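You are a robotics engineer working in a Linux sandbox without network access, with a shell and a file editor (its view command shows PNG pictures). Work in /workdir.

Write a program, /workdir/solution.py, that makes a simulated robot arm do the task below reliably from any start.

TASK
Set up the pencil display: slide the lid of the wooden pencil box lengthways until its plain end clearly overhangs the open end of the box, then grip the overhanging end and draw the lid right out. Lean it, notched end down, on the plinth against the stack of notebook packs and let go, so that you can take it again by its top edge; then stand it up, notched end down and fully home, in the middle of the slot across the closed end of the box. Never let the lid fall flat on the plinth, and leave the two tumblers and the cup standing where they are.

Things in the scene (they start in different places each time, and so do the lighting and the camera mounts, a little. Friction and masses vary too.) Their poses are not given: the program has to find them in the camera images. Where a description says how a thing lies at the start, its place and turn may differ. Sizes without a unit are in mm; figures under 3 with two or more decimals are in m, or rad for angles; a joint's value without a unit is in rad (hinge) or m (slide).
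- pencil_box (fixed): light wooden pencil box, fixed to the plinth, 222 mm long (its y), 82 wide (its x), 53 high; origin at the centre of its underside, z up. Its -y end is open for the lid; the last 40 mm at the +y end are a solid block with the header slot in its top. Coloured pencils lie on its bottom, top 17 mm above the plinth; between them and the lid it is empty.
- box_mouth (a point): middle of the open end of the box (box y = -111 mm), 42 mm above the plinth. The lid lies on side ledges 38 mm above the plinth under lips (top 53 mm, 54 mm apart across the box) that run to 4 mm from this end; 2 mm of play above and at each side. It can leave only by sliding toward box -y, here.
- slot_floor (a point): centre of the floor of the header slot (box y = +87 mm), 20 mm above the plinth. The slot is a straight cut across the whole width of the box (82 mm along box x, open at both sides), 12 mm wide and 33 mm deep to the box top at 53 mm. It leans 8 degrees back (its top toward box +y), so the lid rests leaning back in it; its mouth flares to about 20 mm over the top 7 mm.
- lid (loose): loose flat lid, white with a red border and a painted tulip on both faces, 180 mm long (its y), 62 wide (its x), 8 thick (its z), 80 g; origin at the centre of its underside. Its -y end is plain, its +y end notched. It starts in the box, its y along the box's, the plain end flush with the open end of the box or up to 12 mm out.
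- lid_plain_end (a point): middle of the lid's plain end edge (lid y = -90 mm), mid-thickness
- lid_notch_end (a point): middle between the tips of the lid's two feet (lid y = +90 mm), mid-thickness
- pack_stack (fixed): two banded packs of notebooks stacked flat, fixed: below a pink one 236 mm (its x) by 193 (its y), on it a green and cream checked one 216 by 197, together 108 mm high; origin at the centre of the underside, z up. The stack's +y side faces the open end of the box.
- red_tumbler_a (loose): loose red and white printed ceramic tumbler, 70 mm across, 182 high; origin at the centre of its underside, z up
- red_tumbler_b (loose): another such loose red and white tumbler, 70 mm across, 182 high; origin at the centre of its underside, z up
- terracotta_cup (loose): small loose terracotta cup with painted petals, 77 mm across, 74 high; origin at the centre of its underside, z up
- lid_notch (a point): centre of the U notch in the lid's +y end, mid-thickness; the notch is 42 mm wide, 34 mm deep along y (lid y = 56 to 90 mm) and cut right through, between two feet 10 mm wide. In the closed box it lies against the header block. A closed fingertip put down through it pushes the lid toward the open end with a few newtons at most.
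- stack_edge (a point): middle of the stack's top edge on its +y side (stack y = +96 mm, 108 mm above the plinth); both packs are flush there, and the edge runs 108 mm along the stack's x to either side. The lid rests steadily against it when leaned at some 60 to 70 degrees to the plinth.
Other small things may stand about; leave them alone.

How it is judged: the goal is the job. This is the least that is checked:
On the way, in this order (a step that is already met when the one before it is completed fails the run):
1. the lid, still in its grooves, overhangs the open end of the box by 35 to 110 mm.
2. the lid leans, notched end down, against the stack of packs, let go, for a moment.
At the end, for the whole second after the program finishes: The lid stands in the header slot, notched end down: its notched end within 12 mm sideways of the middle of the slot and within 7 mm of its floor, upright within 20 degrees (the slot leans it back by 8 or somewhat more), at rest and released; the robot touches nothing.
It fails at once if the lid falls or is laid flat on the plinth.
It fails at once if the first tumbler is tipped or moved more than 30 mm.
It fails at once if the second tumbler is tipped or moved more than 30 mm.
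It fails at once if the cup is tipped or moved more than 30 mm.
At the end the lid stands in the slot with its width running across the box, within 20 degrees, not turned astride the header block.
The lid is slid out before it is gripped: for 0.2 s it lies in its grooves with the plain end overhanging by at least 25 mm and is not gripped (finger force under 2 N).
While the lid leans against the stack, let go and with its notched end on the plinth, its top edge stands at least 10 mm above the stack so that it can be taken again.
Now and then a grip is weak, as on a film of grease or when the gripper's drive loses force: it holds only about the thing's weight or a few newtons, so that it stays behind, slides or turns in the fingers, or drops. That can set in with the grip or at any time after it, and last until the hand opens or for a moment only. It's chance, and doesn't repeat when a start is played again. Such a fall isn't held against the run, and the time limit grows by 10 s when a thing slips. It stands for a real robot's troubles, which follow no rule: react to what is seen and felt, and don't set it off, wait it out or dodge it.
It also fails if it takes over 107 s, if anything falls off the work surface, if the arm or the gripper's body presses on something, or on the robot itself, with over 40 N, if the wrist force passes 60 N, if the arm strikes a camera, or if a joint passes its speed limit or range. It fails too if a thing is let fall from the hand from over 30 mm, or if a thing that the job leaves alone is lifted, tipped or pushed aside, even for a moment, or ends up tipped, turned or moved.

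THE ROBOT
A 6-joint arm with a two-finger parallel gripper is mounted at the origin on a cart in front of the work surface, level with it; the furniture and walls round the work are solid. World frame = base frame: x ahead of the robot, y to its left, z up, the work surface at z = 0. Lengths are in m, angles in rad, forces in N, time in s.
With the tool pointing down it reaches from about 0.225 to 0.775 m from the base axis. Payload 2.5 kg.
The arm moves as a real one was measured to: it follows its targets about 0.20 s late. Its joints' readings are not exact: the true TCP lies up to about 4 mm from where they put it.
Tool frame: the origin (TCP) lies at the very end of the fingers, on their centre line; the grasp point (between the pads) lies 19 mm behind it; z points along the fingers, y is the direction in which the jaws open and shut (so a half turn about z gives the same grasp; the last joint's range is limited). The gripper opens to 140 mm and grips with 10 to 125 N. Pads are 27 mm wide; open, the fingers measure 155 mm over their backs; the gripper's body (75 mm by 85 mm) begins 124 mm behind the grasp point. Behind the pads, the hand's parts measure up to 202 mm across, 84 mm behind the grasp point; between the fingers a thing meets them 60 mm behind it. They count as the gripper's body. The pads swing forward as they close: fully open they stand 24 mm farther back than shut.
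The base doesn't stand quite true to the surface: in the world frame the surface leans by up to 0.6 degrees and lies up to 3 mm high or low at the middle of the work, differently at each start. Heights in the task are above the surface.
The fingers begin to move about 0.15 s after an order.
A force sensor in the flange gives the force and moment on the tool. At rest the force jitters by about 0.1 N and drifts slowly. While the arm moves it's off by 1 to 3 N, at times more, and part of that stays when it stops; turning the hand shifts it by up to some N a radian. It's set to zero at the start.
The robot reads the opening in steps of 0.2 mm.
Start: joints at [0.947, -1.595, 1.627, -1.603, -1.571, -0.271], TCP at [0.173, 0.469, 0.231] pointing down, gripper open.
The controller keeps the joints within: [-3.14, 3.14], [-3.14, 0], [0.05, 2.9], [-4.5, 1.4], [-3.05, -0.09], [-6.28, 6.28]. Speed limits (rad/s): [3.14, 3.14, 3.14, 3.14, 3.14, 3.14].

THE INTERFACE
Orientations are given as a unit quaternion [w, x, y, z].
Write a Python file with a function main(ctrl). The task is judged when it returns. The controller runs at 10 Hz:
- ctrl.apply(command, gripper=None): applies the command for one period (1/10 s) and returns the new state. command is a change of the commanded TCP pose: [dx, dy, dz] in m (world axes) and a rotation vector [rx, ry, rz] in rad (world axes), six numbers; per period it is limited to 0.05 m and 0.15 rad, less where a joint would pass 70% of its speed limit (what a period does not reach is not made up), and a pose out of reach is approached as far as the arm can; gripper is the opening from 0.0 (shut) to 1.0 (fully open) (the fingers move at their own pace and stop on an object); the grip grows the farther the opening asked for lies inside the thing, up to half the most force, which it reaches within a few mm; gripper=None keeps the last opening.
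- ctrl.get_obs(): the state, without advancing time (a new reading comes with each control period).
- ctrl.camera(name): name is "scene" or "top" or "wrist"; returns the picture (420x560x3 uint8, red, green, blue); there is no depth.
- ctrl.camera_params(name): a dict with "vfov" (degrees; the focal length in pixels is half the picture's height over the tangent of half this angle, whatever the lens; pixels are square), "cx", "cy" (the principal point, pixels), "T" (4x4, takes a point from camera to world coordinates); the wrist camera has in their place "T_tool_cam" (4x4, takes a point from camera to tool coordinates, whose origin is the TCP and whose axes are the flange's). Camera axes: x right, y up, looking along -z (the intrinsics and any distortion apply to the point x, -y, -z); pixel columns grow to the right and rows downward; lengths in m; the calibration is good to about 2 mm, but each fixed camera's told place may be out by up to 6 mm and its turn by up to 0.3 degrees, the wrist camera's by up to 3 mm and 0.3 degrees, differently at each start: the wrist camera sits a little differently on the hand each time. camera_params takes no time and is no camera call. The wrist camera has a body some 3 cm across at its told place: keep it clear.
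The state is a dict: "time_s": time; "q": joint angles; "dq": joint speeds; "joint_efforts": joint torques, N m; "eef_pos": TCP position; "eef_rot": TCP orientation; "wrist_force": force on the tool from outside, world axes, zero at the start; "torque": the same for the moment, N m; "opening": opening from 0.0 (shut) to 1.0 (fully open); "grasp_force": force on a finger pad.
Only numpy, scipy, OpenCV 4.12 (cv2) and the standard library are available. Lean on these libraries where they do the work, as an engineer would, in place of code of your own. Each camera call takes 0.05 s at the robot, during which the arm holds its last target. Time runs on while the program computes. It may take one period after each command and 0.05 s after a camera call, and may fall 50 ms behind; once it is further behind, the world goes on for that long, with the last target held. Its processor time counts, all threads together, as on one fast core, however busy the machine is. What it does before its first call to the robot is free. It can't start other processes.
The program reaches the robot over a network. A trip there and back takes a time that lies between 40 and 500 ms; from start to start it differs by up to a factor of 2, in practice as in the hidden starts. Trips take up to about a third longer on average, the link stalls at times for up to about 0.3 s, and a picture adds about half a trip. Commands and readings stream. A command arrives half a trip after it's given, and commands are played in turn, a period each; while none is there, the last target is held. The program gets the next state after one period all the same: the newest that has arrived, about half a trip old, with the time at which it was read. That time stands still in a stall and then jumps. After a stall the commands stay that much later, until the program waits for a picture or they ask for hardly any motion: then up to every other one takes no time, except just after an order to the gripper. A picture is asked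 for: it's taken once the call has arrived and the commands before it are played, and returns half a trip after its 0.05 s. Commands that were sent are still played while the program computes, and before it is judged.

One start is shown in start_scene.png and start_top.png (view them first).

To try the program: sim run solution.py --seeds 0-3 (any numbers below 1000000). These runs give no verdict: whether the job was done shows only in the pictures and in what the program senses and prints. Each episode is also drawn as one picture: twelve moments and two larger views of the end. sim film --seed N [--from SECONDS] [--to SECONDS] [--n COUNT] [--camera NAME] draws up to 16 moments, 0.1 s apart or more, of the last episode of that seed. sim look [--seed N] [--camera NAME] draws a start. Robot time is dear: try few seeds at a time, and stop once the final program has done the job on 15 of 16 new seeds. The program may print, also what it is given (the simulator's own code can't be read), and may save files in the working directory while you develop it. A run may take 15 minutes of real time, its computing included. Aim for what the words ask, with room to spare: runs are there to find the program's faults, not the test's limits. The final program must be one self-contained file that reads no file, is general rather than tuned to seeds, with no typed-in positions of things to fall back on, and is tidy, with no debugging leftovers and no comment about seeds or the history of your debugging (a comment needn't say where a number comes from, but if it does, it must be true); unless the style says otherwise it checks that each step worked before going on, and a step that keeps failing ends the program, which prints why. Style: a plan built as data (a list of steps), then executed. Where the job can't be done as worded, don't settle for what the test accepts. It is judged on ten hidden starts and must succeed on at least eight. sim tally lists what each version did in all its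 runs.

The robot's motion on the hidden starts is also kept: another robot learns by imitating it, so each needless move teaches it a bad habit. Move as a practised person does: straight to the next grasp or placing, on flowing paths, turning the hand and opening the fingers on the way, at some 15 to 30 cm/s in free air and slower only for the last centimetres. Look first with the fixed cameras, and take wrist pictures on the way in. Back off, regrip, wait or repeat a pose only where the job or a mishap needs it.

View /workdir/start_scene.png

View /workdir/start_top.png

```bash
cd /workdir; ls -la; sim --help; sim run --help; sim film --help; sim look --help; nproc; python3 -V
```

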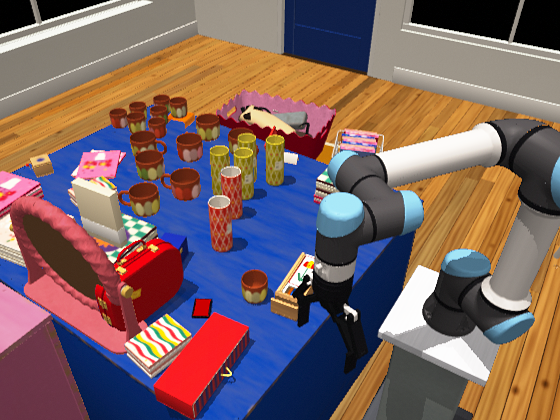

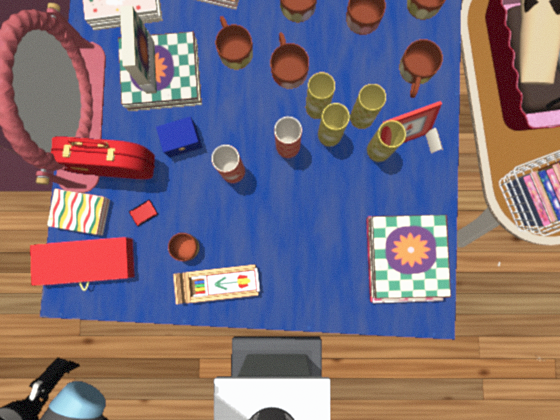

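```text
total 788
drwxr-xr-x  3 agent agent   4096 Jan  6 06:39 .
drwxr-xr-x 23 root  root    4096 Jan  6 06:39 ..
drwxr-xr-x  2 agent agent   4096 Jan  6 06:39 pics
-rw-r--r--  1 agent agent 384806 Jan  1  1970 start_scene.png
-rw-r--r--  1 agent agent 406078 Jan  1  1970 start_top.png
usage: sim [-h] {run,look,film,tally} ...

positional arguments:
  {run,look,film,tally}

options:
  -h, --help            show this help message and exit
usage: sim run [-h] [--seeds SEEDS] [--film] program

positional arguments:
  program

options:
  -h, --help     show this help message and exit
  --seeds SEEDS
  --film
usage: sim film [-h] [--seed SEED] [--from START] [--to STOP] [--n N]
                [--camera CAMERA]

options:
  -h, --help       show this help message and exit
  --seed SEED
  --from START
  --to STOP
  --n N
  --camera CAMERA
usage: sim look [-h] [--seed SEED] [--camera CAMERA]

options:
  -h, --help       show this help message and exit
  --seed SEED
  --camera CAMERA
4
Python 3.13.15
```

```bash
cd /workdir; for s in 1 2 3; do sim look --seed $s --camera top; done; sim look --seed 1 --camera wrist; sim look --seed 1; ls pics; sim tally
```

```text
picture: /workdir/pics/look_1.png
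picture: /workdir/pics/look_2.png
picture: /workdir/pics/look_3.png
picture: /workdir/pics/look_4.png
picture: /workdir/pics/look_5.png
look_1.png
look_2.png
look_3.png
look_4.png
look_5.png
no runs yet
```

```bash
cd /workdir; python3 -c "
import cv2,numpy as np
im=[cv2.imread(f'pics/look_{i}.png') for i in range(1,6)]
print([i.shape for i in im])
im.append(im[0]*0)
cv2.imwrite('m.png',np.vstack([np.hstack(im[:3]),np.hstack(im[3:])]))"
```

View /workdir/m.png

```text
[(420, 560, 3), (420, 560, 3), (420, 560, 3), (420, 560, 3), (420, 560, 3)]
```

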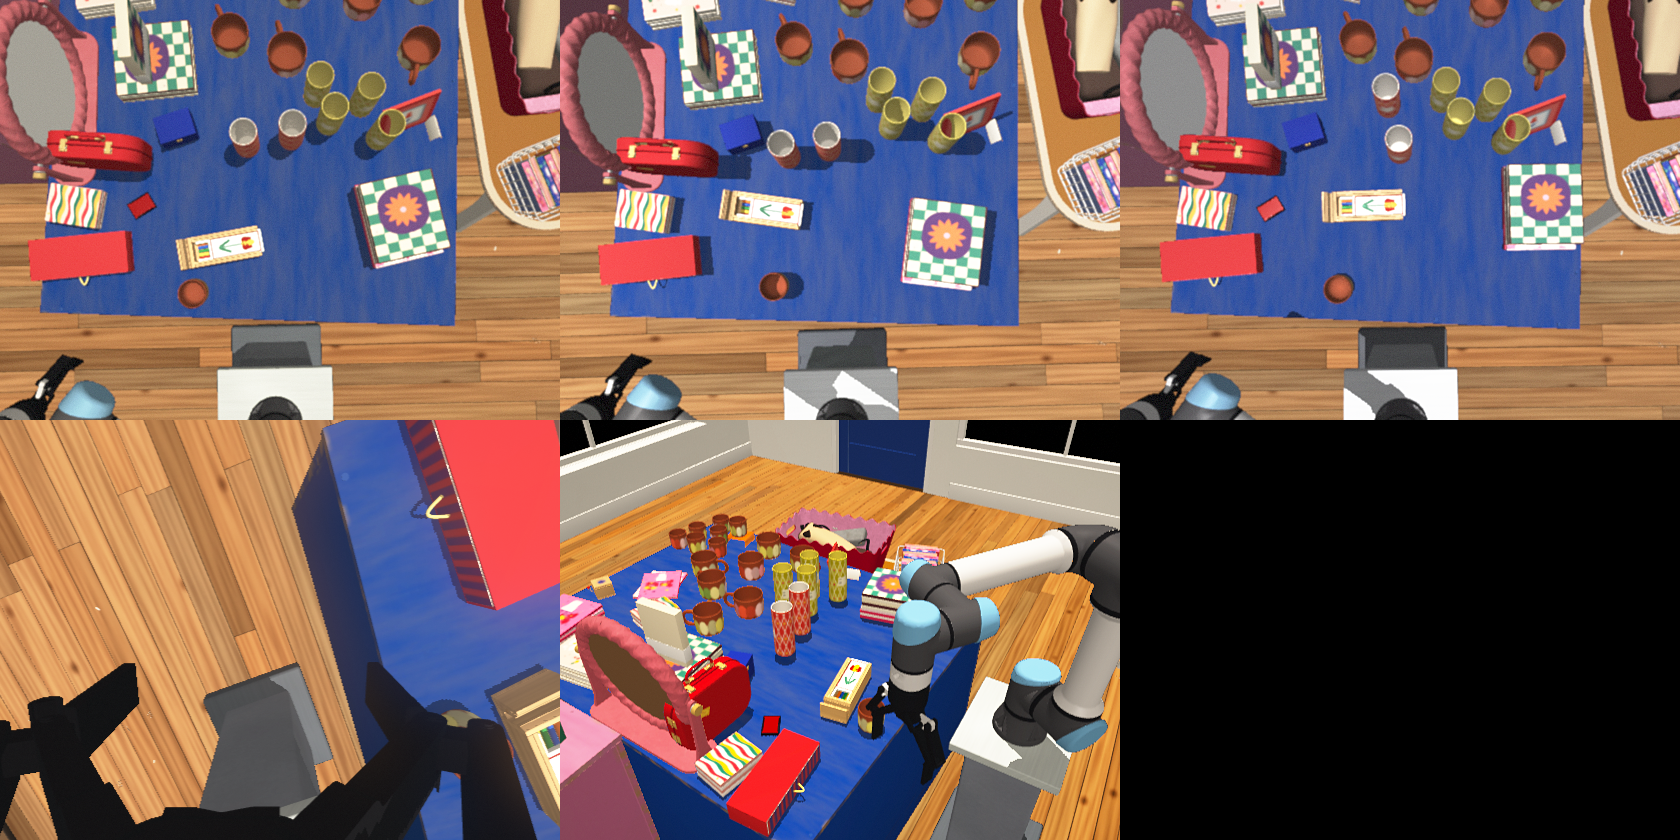

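```bash
cd /workdir; mkdir -p d; cat > probe.py <<'E'
import numpy as np, pickle, time, cv2
from scipy.spatial.transform import Rotation as R
def main(ctrl):
    o=ctrl.get_obs(); print(o)
    D={'obs':o}
    for n in ('top','scene','wrist'):
        D[n]=(ctrl.camera(n),ctrl.camera_params(n)); print(n,D[n][1], ctrl.get_obs()['time_s'])
    q=o['eef_rot']; rot=R.from_quat([*q[1:],q[0]]); p=np.array(o['eef_pos']); print(rot.as_matrix())
    log=[]
    def go(p1,r1,n,g=None):
        nonlocal p,rot
        p0,r0=p.copy(),rot; rv=(r1*r0.inv()).as_rotvec()
        for i in range(1,n+1):
            s=i/n; s=s*s*(3-2*s)
            pn=p0+(p1-p0)*s; rn=R.from_rotvec(rv*s)*r0
            o=ctrl.apply([*(pn-p),*(rn*rot.inv()).as_rotvec()],g); p,rot=pn,rn; log.append((p,rot.as_quat(),o))
        for i in range(8): log.append((p,rot.as_quat(),ctrl.apply([0]*6)))
    def down(yaw): return R.from_euler('z',yaw,degrees=True)*R.from_euler('x',180,degrees=True)
    D['w']=[]
    def pic():
        im=ctrl.camera('wrist'); o=ctrl.get_obs(); D['w'].append((im,o,ctrl.camera('scene'))); print(o['time_s'],o['q'],o['eef_pos'],o['opening'])
    y0=np.degrees(np.arctan2(rot.as_matrix()[1,0],rot.as_matrix()[0,0])); print(y0)
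    yy=round(y0/90)*90
    go(np.array([.38,.2,.24]),down(yy),20,0.0); pic()
    go(np.array([.40,.17,.12]),down(yy),12,0.0); pic()
    go(np.array([.40,.0,.2]),down(yy+90),20,0.6); pic()
    go(np.array([.40,-.15,.2]),down(yy-90),35,0.3); pic()
    D['log']=log
    pickle.dump(D,open('d/probe.pkl','wb'))
E
time sim run probe.py --seeds 1
```

```text
seed 1: ran (16.41 s)
  peaks (forces smoothed over 0.04 s; joint_speed as a share of its limit): {'wrist_N': 1.85, 'joint_speed': 0.47}
  printed:
    {'time_s': 0.0, 'q': array([ 0.946704, -1.594488,  1.6272  , -1.603524, -1.570788, -0.271284]), 'dq': array([-1.15763824e-04,  5.02960098e-05, -5.88252804e-04,  1.76385660e-04,
            4.23903210e-04,  6.02065404e-04]), 'joint_efforts': array([-2.32230498e-01, -2.25427802e+01, -2.37073497e+01, -2.63988921e+00,
           -1.58725219e-02,  3.75809616e-03]), 'eef_pos': array([0.17276032, 0.46922507, 0.23119548]), 'eef_rot': array([-6.52471205e-06,  8.20223908e-01,  5.72042604e-01,  6.01451166e-06]), 'wrist_force': array([0., 0., 0.]), 'torque': array([0.00802169, 0.00534748, 0.00302266]), 'grasp_force': 0.0, 'opening': 1.0006857142857142}
    top {'vfov': 45.93295221826489, 'cx': 283.404287830314, 'cy': 214.64719760149146, 'T': array([[-0.01923817,  0.99847161, -0.05181066,  0.49937654],
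           [-0.99979612, -0.01889406,  0.00712335, -0.01603632],
           [ 0.00613355,  0.05193714,  0.99863152,  1.39671909],
           [ 0.        ,  0.        ,  0.        ,  1.        ]])} 0.2083
    scene {'vfov': 44.42689955239005, 'cx': 278.4078450287236, 'cy': 214.07472812585223, 'T': array([[-0.8567056 ,  0.31969008, -0.40478855, -0.06524925],
           [-0.51579582, -0.52610847,  0.67613945,  1.1259143 ],
           [ 0.00319239,  0.78804069,  0.61561488,  1.11030564],
           [ 0.        ,  0.        ,  0.        ,  1.        ]])} 0.4917
    wrist {'vfov': 62.72199040077158, 'cx': 274.8478958946429, 'cy': 214.54640748898143, 'T_tool_cam': array([[-1.84641266e-03,  9.74740408e-01,  2.23333222e-01,
             7.35257900e-02],
           [ 9.99997551e-01,  2.07223527e-03, -7.76791343e-04,
             1.19179139e-02],
           [-1.21996889e-03,  2.23331241e-01, -9.74741847e-01,
            -2.23861631e-01],
           [ 0.00000000e+00,  0.00000000e+00,  0.00000000e+00,
             1.00000000e+00]])} 0.7917
    [[ 3.45534517e-01  9.38406041e-01  2.40166595e-06]
     [ 9.38406041e-01 -3.45534517e-01  1.75845635e-05]
     [ 1.73313191e-05 -3.82233581e-06 -1.00000000e+00]]
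    69.78557189942099
    3.8667 [ 0.167124 -1.769772  1.758912 -1.55994  -1.570824 -1.403712] [0.37999731 0.19998832 0.24000597] 0.0
    6.4667 [ 0.08844  -1.711908  2.02278  -1.881684 -1.570848 -1.4823  ] [0.39999231 0.16997577 0.12000271] 0.0
    9.8583 [-0.341688 -1.842504  1.915428 -1.64364  -1.5708   -3.483228] [ 3.99983668e-01 -2.86406038e-05  1.99973541e-01] 0.5998428571428571
    14.7333 [-0.191688 -1.66332   1.779852 -1.685568 -1.716252 -6.282192] [ 0.45727689 -0.00301497  0.20019467] 0.29992142857142856
seed 1 drawn, picture: /workdir/pics/film_1_1.png
1 run

real	0m42.619s
user	0m0.043s
sys	0m0.020s
```

```bash
cd /workdir; python3 -c "
import cv2,numpy as np,pickle
D=pickle.load(open('d/probe.pkl','rb'))
im=[cv2.resize(w[0][...,::-1],None,fx=1.6,fy=1.6,interpolation=cv2.INTER_CUBIC) for w in D['w']]
cv2.imwrite('m.png',np.vstack([np.hstack(im[:2]),np.hstack(im[2:])]))
t=D['top'][0][...,::-1]
cv2.imwrite('m2.png',cv2.resize(t[150:320,150:470],None,fx=5,fy=5,interpolation=cv2.INTER_CUBIC))
for p,q,o in D['log'][:45]: print(round(o['time_s'],3),p.round(4),o['eef_pos'].round(4),round(o['opening'],3),o['wrist_force'].round(1),o['grasp_force'])
"
```

View /workdir/m.png

View /workdir/m2.png

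View /workdir/pics/film_1_1.png

```text
0.858 [0.1743 0.4673 0.2313] [0.1728 0.4692 0.2312] 1.001 [-0.1 -0.  -0. ] 0.0
0.992 [0.1786 0.4617 0.2314] [0.1728 0.4692 0.2312] 1.001 [-0.  -0.  -0.4] 0.0
1.092 [0.1854 0.4529 0.2317] [0.173  0.4688 0.2312] 1.001 [-0.2  0.3  0.3] 0.0
1.183 [0.1943 0.4412 0.2321] [0.1743 0.4672 0.2312] 0.87 [-0.4  0.8 -0.3] 0.0
1.275 [0.2051 0.4272 0.2326] [0.1772 0.4634 0.2313] 0.706 [-0.2  1.  -0. ] 0.0
1.367 [0.2175 0.4111 0.2331] [0.1821 0.4572 0.2316] 0.543 [-0.2  1.   0.4] 0.0
1.467 [0.2312 0.3934 0.2337] [0.1896 0.4477 0.232 ] 0.364 [ 0.1  1.3 -0.6] 0.0
1.575 [0.2457 0.3745 0.2343] [0.2    0.4344 0.2324] 0.171 [-0.1  1.4 -0.7] 0.0
1.692 [0.2609 0.3547 0.2349] [0.2135 0.4171 0.233 ] 0.001 [-0.   0.5 -0.1] 0.0
1.775 [0.2764 0.3346 0.2356] [0.2239 0.4039 0.2334] 0.0 [-0.4  1.3 -0.1] 0.0
1.842 [0.2919 0.3145 0.2363] [0.2327 0.3925 0.2338] 0.0 [0.3 1.3 1. ] 0.0
1.983 [0.3071 0.2948 0.2369] [0.253  0.3664 0.2347] 0.0 [0.2 1.  0.3] 0.0
2.075 [0.3216 0.2759 0.2375] [0.2669 0.3485 0.2353] 0.0 [ 1.2  1.2 -0.2] 0.0
2.183 [0.3352 0.2582 0.2381] [0.2835 0.3271 0.236 ] 0.0 [ 1.3  1.7 -0.4] 0.0
2.292 [0.3476 0.2421 0.2386] [0.2999 0.3058 0.2367] 0.0 [1.9 1.7 0.5] 0.0
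2.383 [0.3584 0.228  0.2391] [0.3133 0.2883 0.2372] 0.0 [1.3 1.6 0.2] 0.0
2.467 [0.3674 0.2164 0.2395] [0.325  0.273  0.2377] 0.0 [ 1.2  0.8 -0.1] 0.0
2.583 [0.3742 0.2075 0.2398] [0.34   0.2532 0.2382] 0.0 [ 1.5  2.  -0.1] 0.0
2.692 [0.3785 0.202  0.2399] [0.3524 0.2369 0.2388] 0.0 [1.5 1.2 0.3] 0.0
2.792 [0.38 0.2  0.24] [0.362  0.2241 0.2392] 0.0 [1.4 1.6 0.4] 0.0
2.875 [0.38 0.2  0.24] [0.3686 0.2155 0.2395] 0.0 [ 1.6  1.9 -0.2] 0.0
2.975 [0.38 0.2  0.24] [0.3743 0.2078 0.2397] 0.0 [ 1.1  1.4 -0.2] 0.0
3.092 [0.38 0.2  0.24] [0.3779 0.2028 0.2399] 0.0 [ 1.4  1.8 -0.4] 0.0
3.183 [0.38 0.2  0.24] [0.3792 0.2011 0.2399] 0.0 [ 1.6  2.  -0.1] 0.0
3.275 [0.38 0.2  0.24] [0.3797 0.2005 0.24  ] 0.0 [ 1.7  1.8 -0.2] 0.0
3.375 [0.38 0.2  0.24] [0.3799 0.2002 0.24  ] 0.0 [ 1.2  2.  -0.1] 0.0
3.475 [0.38 0.2  0.24] [0.3799 0.2    0.24  ] 0.0 [ 1.6  1.9 -0.1] 0.0
3.583 [0.38 0.2  0.24] [0.38 0.2  0.24] 0.0 [ 1.2  2.  -0.3] 0.0
4.267 [0.3804 0.1994 0.2376] [0.38 0.2  0.24] 0.0 [ 1.3  2.  -0.1] 0.0
4.358 [0.3815 0.1978 0.2311] [0.38 0.2  0.24] 0.0 [ 1.4  2.2 -0.2] 0.0
4.45 [0.3831 0.1953 0.2212] [0.3801 0.1999 0.2396] 0.0 [1.2 1.9 0.1] 0.0
4.55 [0.3852 0.1922 0.2089] [0.3805 0.1994 0.2376] 0.0 [1.7 2.1 0.5] 0.0
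4.667 [0.3875 0.1887 0.1949] [0.3815 0.198  0.232 ] 0.0 [1.6 1.6 0.3] 0.0
4.758 [0.39  0.185 0.18 ] [0.3828 0.1962 0.2246] 0.0 [1.8 1.5 0.7] 0.0
4.817 [0.3925 0.1813 0.1651] [0.3838 0.1947 0.2187] 0.0 [1.5 2.  0.4] 0.0
4.958 [0.3948 0.1778 0.1511] [0.3868 0.1904 0.2012] 0.0 [0.9 1.2 0.2] 0.0
5.05 [0.3969 0.1747 0.1387] [0.389  0.1872 0.1884] 0.0 [0.8 1.7 0.2] 0.0
5.167 [0.3985 0.1722 0.1289] [0.3915 0.1833 0.1729] 0.0 [1.3 1.7 0.4] 0.0
5.258 [0.3996 0.1706 0.1224] [0.3935 0.1804 0.1612] 0.0 [ 1.4  2.2 -0.6] 0.0
5.35 [0.4  0.17 0.12] [0.3954 0.1775 0.1497] 0.0 [ 1.4  1.  -0. ] 0.0
5.458 [0.4  0.17 0.12] [0.3972 0.1745 0.1377] 0.0 [ 1.6  1.6 -0.3] 0.0
5.558 [0.4  0.17 0.12] [0.3985 0.1723 0.1291] 0.0 [ 2.2  1.5 -0.1] 0.0
5.658 [0.4  0.17 0.12] [0.3993 0.171  0.1239] 0.0 [ 1.4  1.7 -0.2] 0.0
5.767 [0.4  0.17 0.12] [0.3997 0.1703 0.1214] 0.0 [1.3 1.7 0. ] 0.0
5.85 [0.4  0.17 0.12] [0.3999 0.1702 0.1206] 0.0 [1.5 1.7 0.1] 0.0
```

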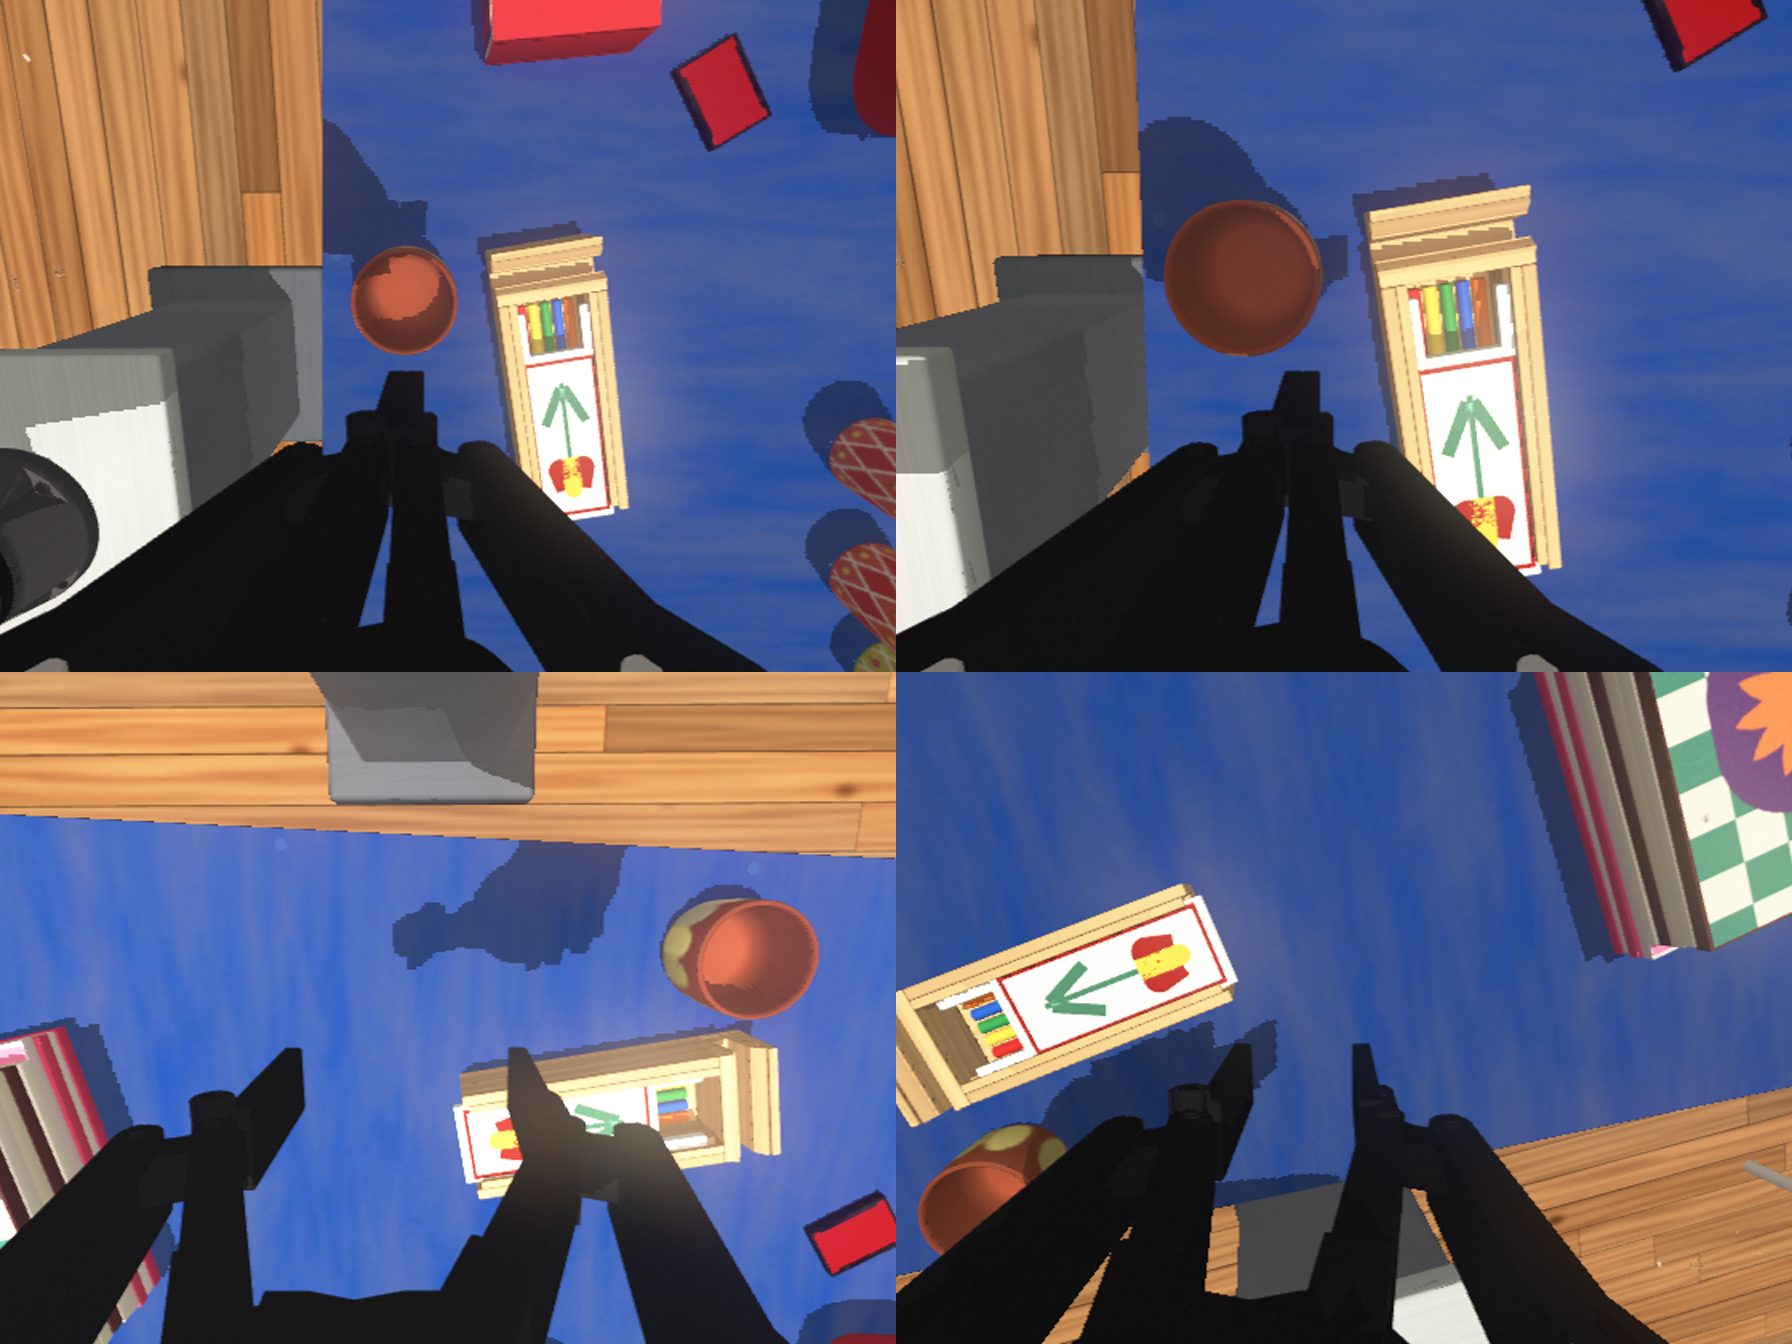

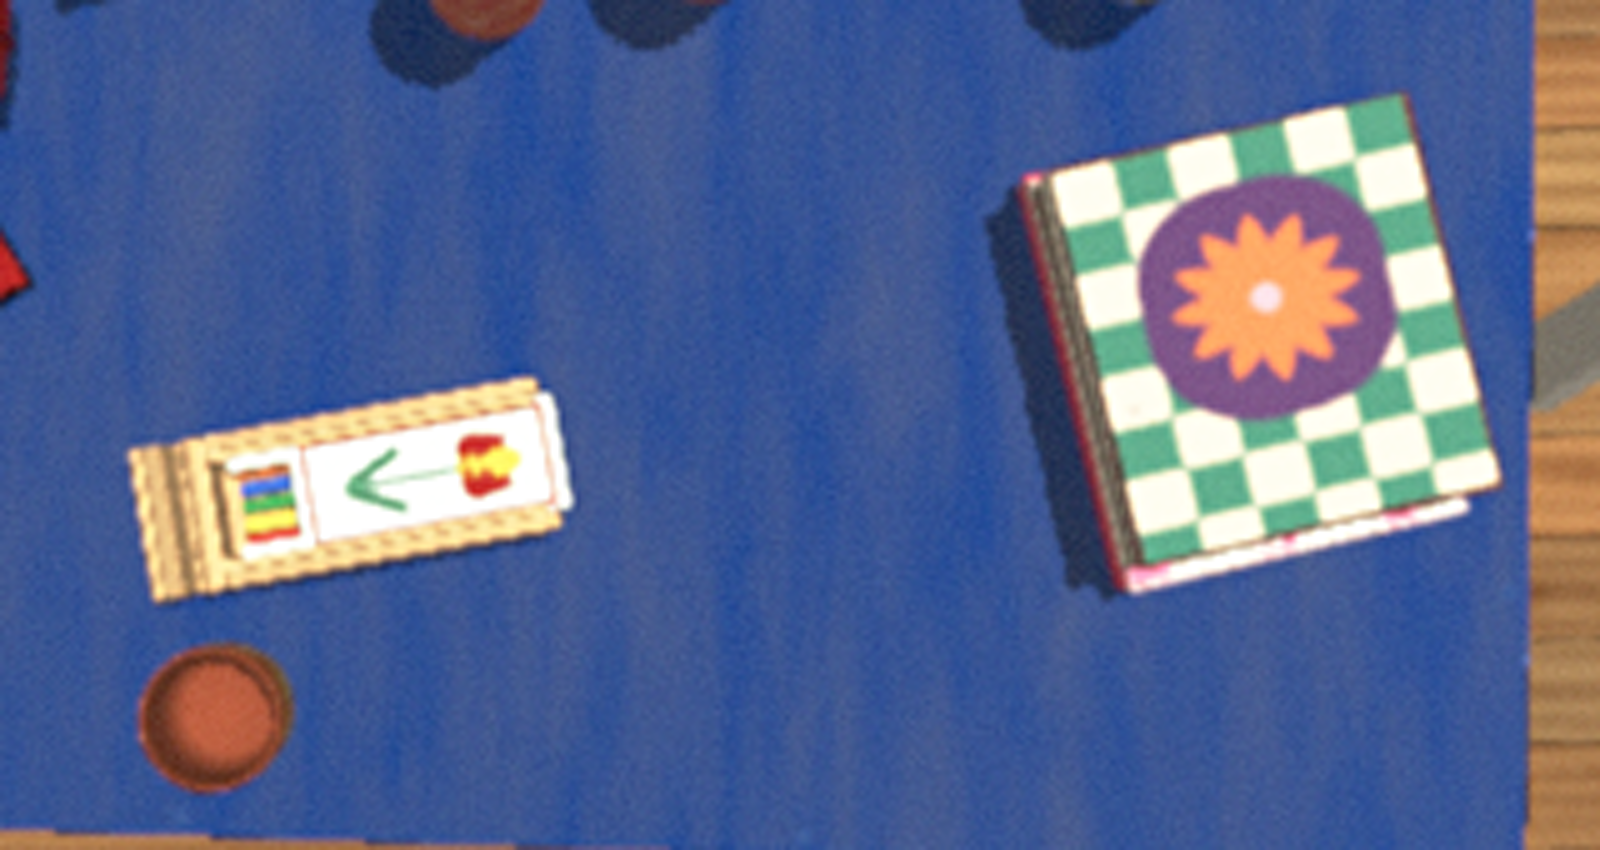

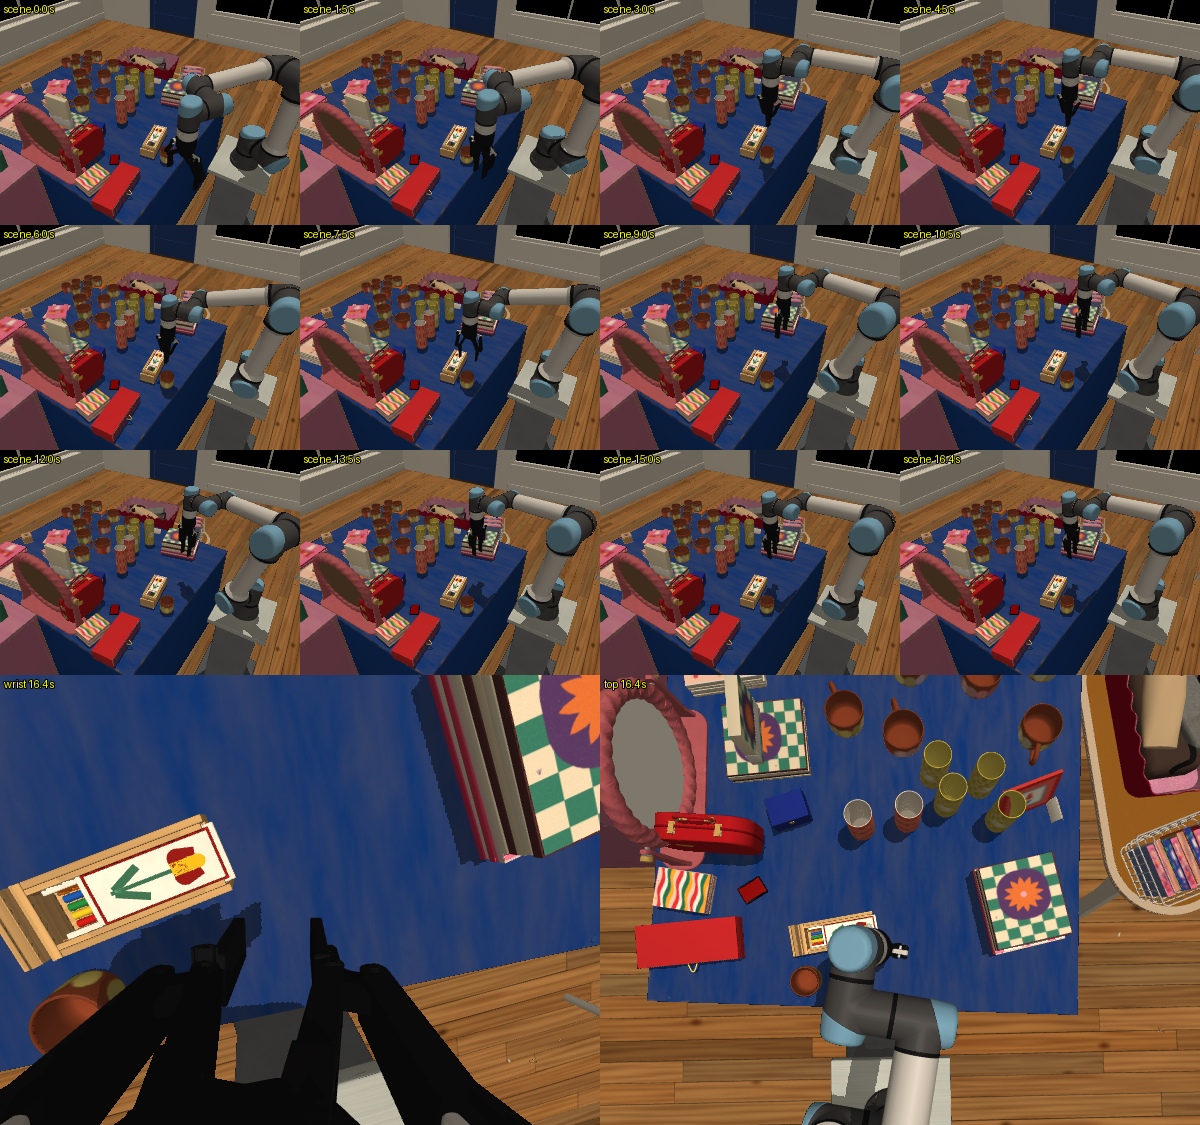

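```bash
cd /workdir; time (for s in 4 5 6 7 8 9 10 11 12 13 14 15; do sim look --seed $s --camera top; done) >/dev/null; python3 -c "
import cv2,numpy as np
im=[cv2.imread(f'pics/look_{i}.png')[40:350,80:530] for i in range(6,18)]
cv2.imwrite('m.png',np.vstack([np.hstack(im[i:i+4]) for i in (0,4,8)]))"
cat > rect.py <<'E'
import cv2,numpy as np,pickle
from scipy.spatial.transform import Rotation as R
from scipy.optimize import least_squares
D=pickle.load(open('d/probe.pkl','rb'))
P=D['wrist'][1]
def T(o):
    M=np.eye(4); q=o['eef_rot']; M[:3,:3]=R.from_quat([*q[1:],q[0]]).as_matrix(); M[:3,3]=o['eef_pos']; return M@P['T_tool_cam']
f=210/np.tan(np.radians(P['vfov']/2))
def proj(M,X):
    c=(X-M[:3,3])@M[:3,:3]; return np.stack([P['cx']+f*c[...,0]/-c[...,2],P['cy']+f*c[...,1]/c[...,2]],-1)
def back(M,u,z):
    d=M[:3,:3]@[(u[0]-P['cx'])/f,-(u[1]-P['cy'])/f,-1]; return M[:3,3]+d*(z-M[2,3])/d[2]
M=T(D['w'][0][1])
a,b,c=[back(M,np.array(u)/1.6,.053) for u in [(486,255),(602,236),(628,505)]]
print(a,b,c,np.linalg.norm(a-b),np.linalg.norm(b-c))
ey=(b-c)/np.linalg.norm(b-c); ex=np.array([ey[1],-ey[0],0]); o=(a+b)/2-ey*.111; o[2]=0
out=[]
for k,z in ((0,.046),(1,.046),(1,.053),(3,.046)):
    gx,gy=np.meshgrid(np.arange(-55,55,.25),np.arange(130,-140,-.25))
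    X=o+gx[...,None]*ex/1e3+gy[...,None]*ey/1e3+[0,0,z]
    u=proj(T(D['w'][k][1]),X).astype('f4')
    im=cv2.remap(D['w'][k][0][...,::-1].copy(),u[...,0],u[...,1],cv2.INTER_CUBIC)
    for y in range(-130,131,10):
        cv2.line(im,(0,(130-y)*4),(12,(130-y)*4),(0,255,255)); cv2.putText(im,str(y),(14,(130-y)*4+4),0,.35,(0,255,255))
    for x in range(-50,51,10): cv2.line(im,((x+55)*4,0),((x+55)*4,20),(0,255,255))
    out.append(im)
cv2.imwrite('m2.png',np.hstack(out))
E
python3 rect.py
```

View /workdir/m.png

View /workdir/m2.png

```text
[0.42647468 0.24609849 0.053     ] [0.51118622 0.25970592 0.053     ] [0.54637016 0.04298669 0.053     ] 0.08579747239005489 0.21955667662613607

real	0m56.210s
user	0m0.398s
sys	0m0.156s
```

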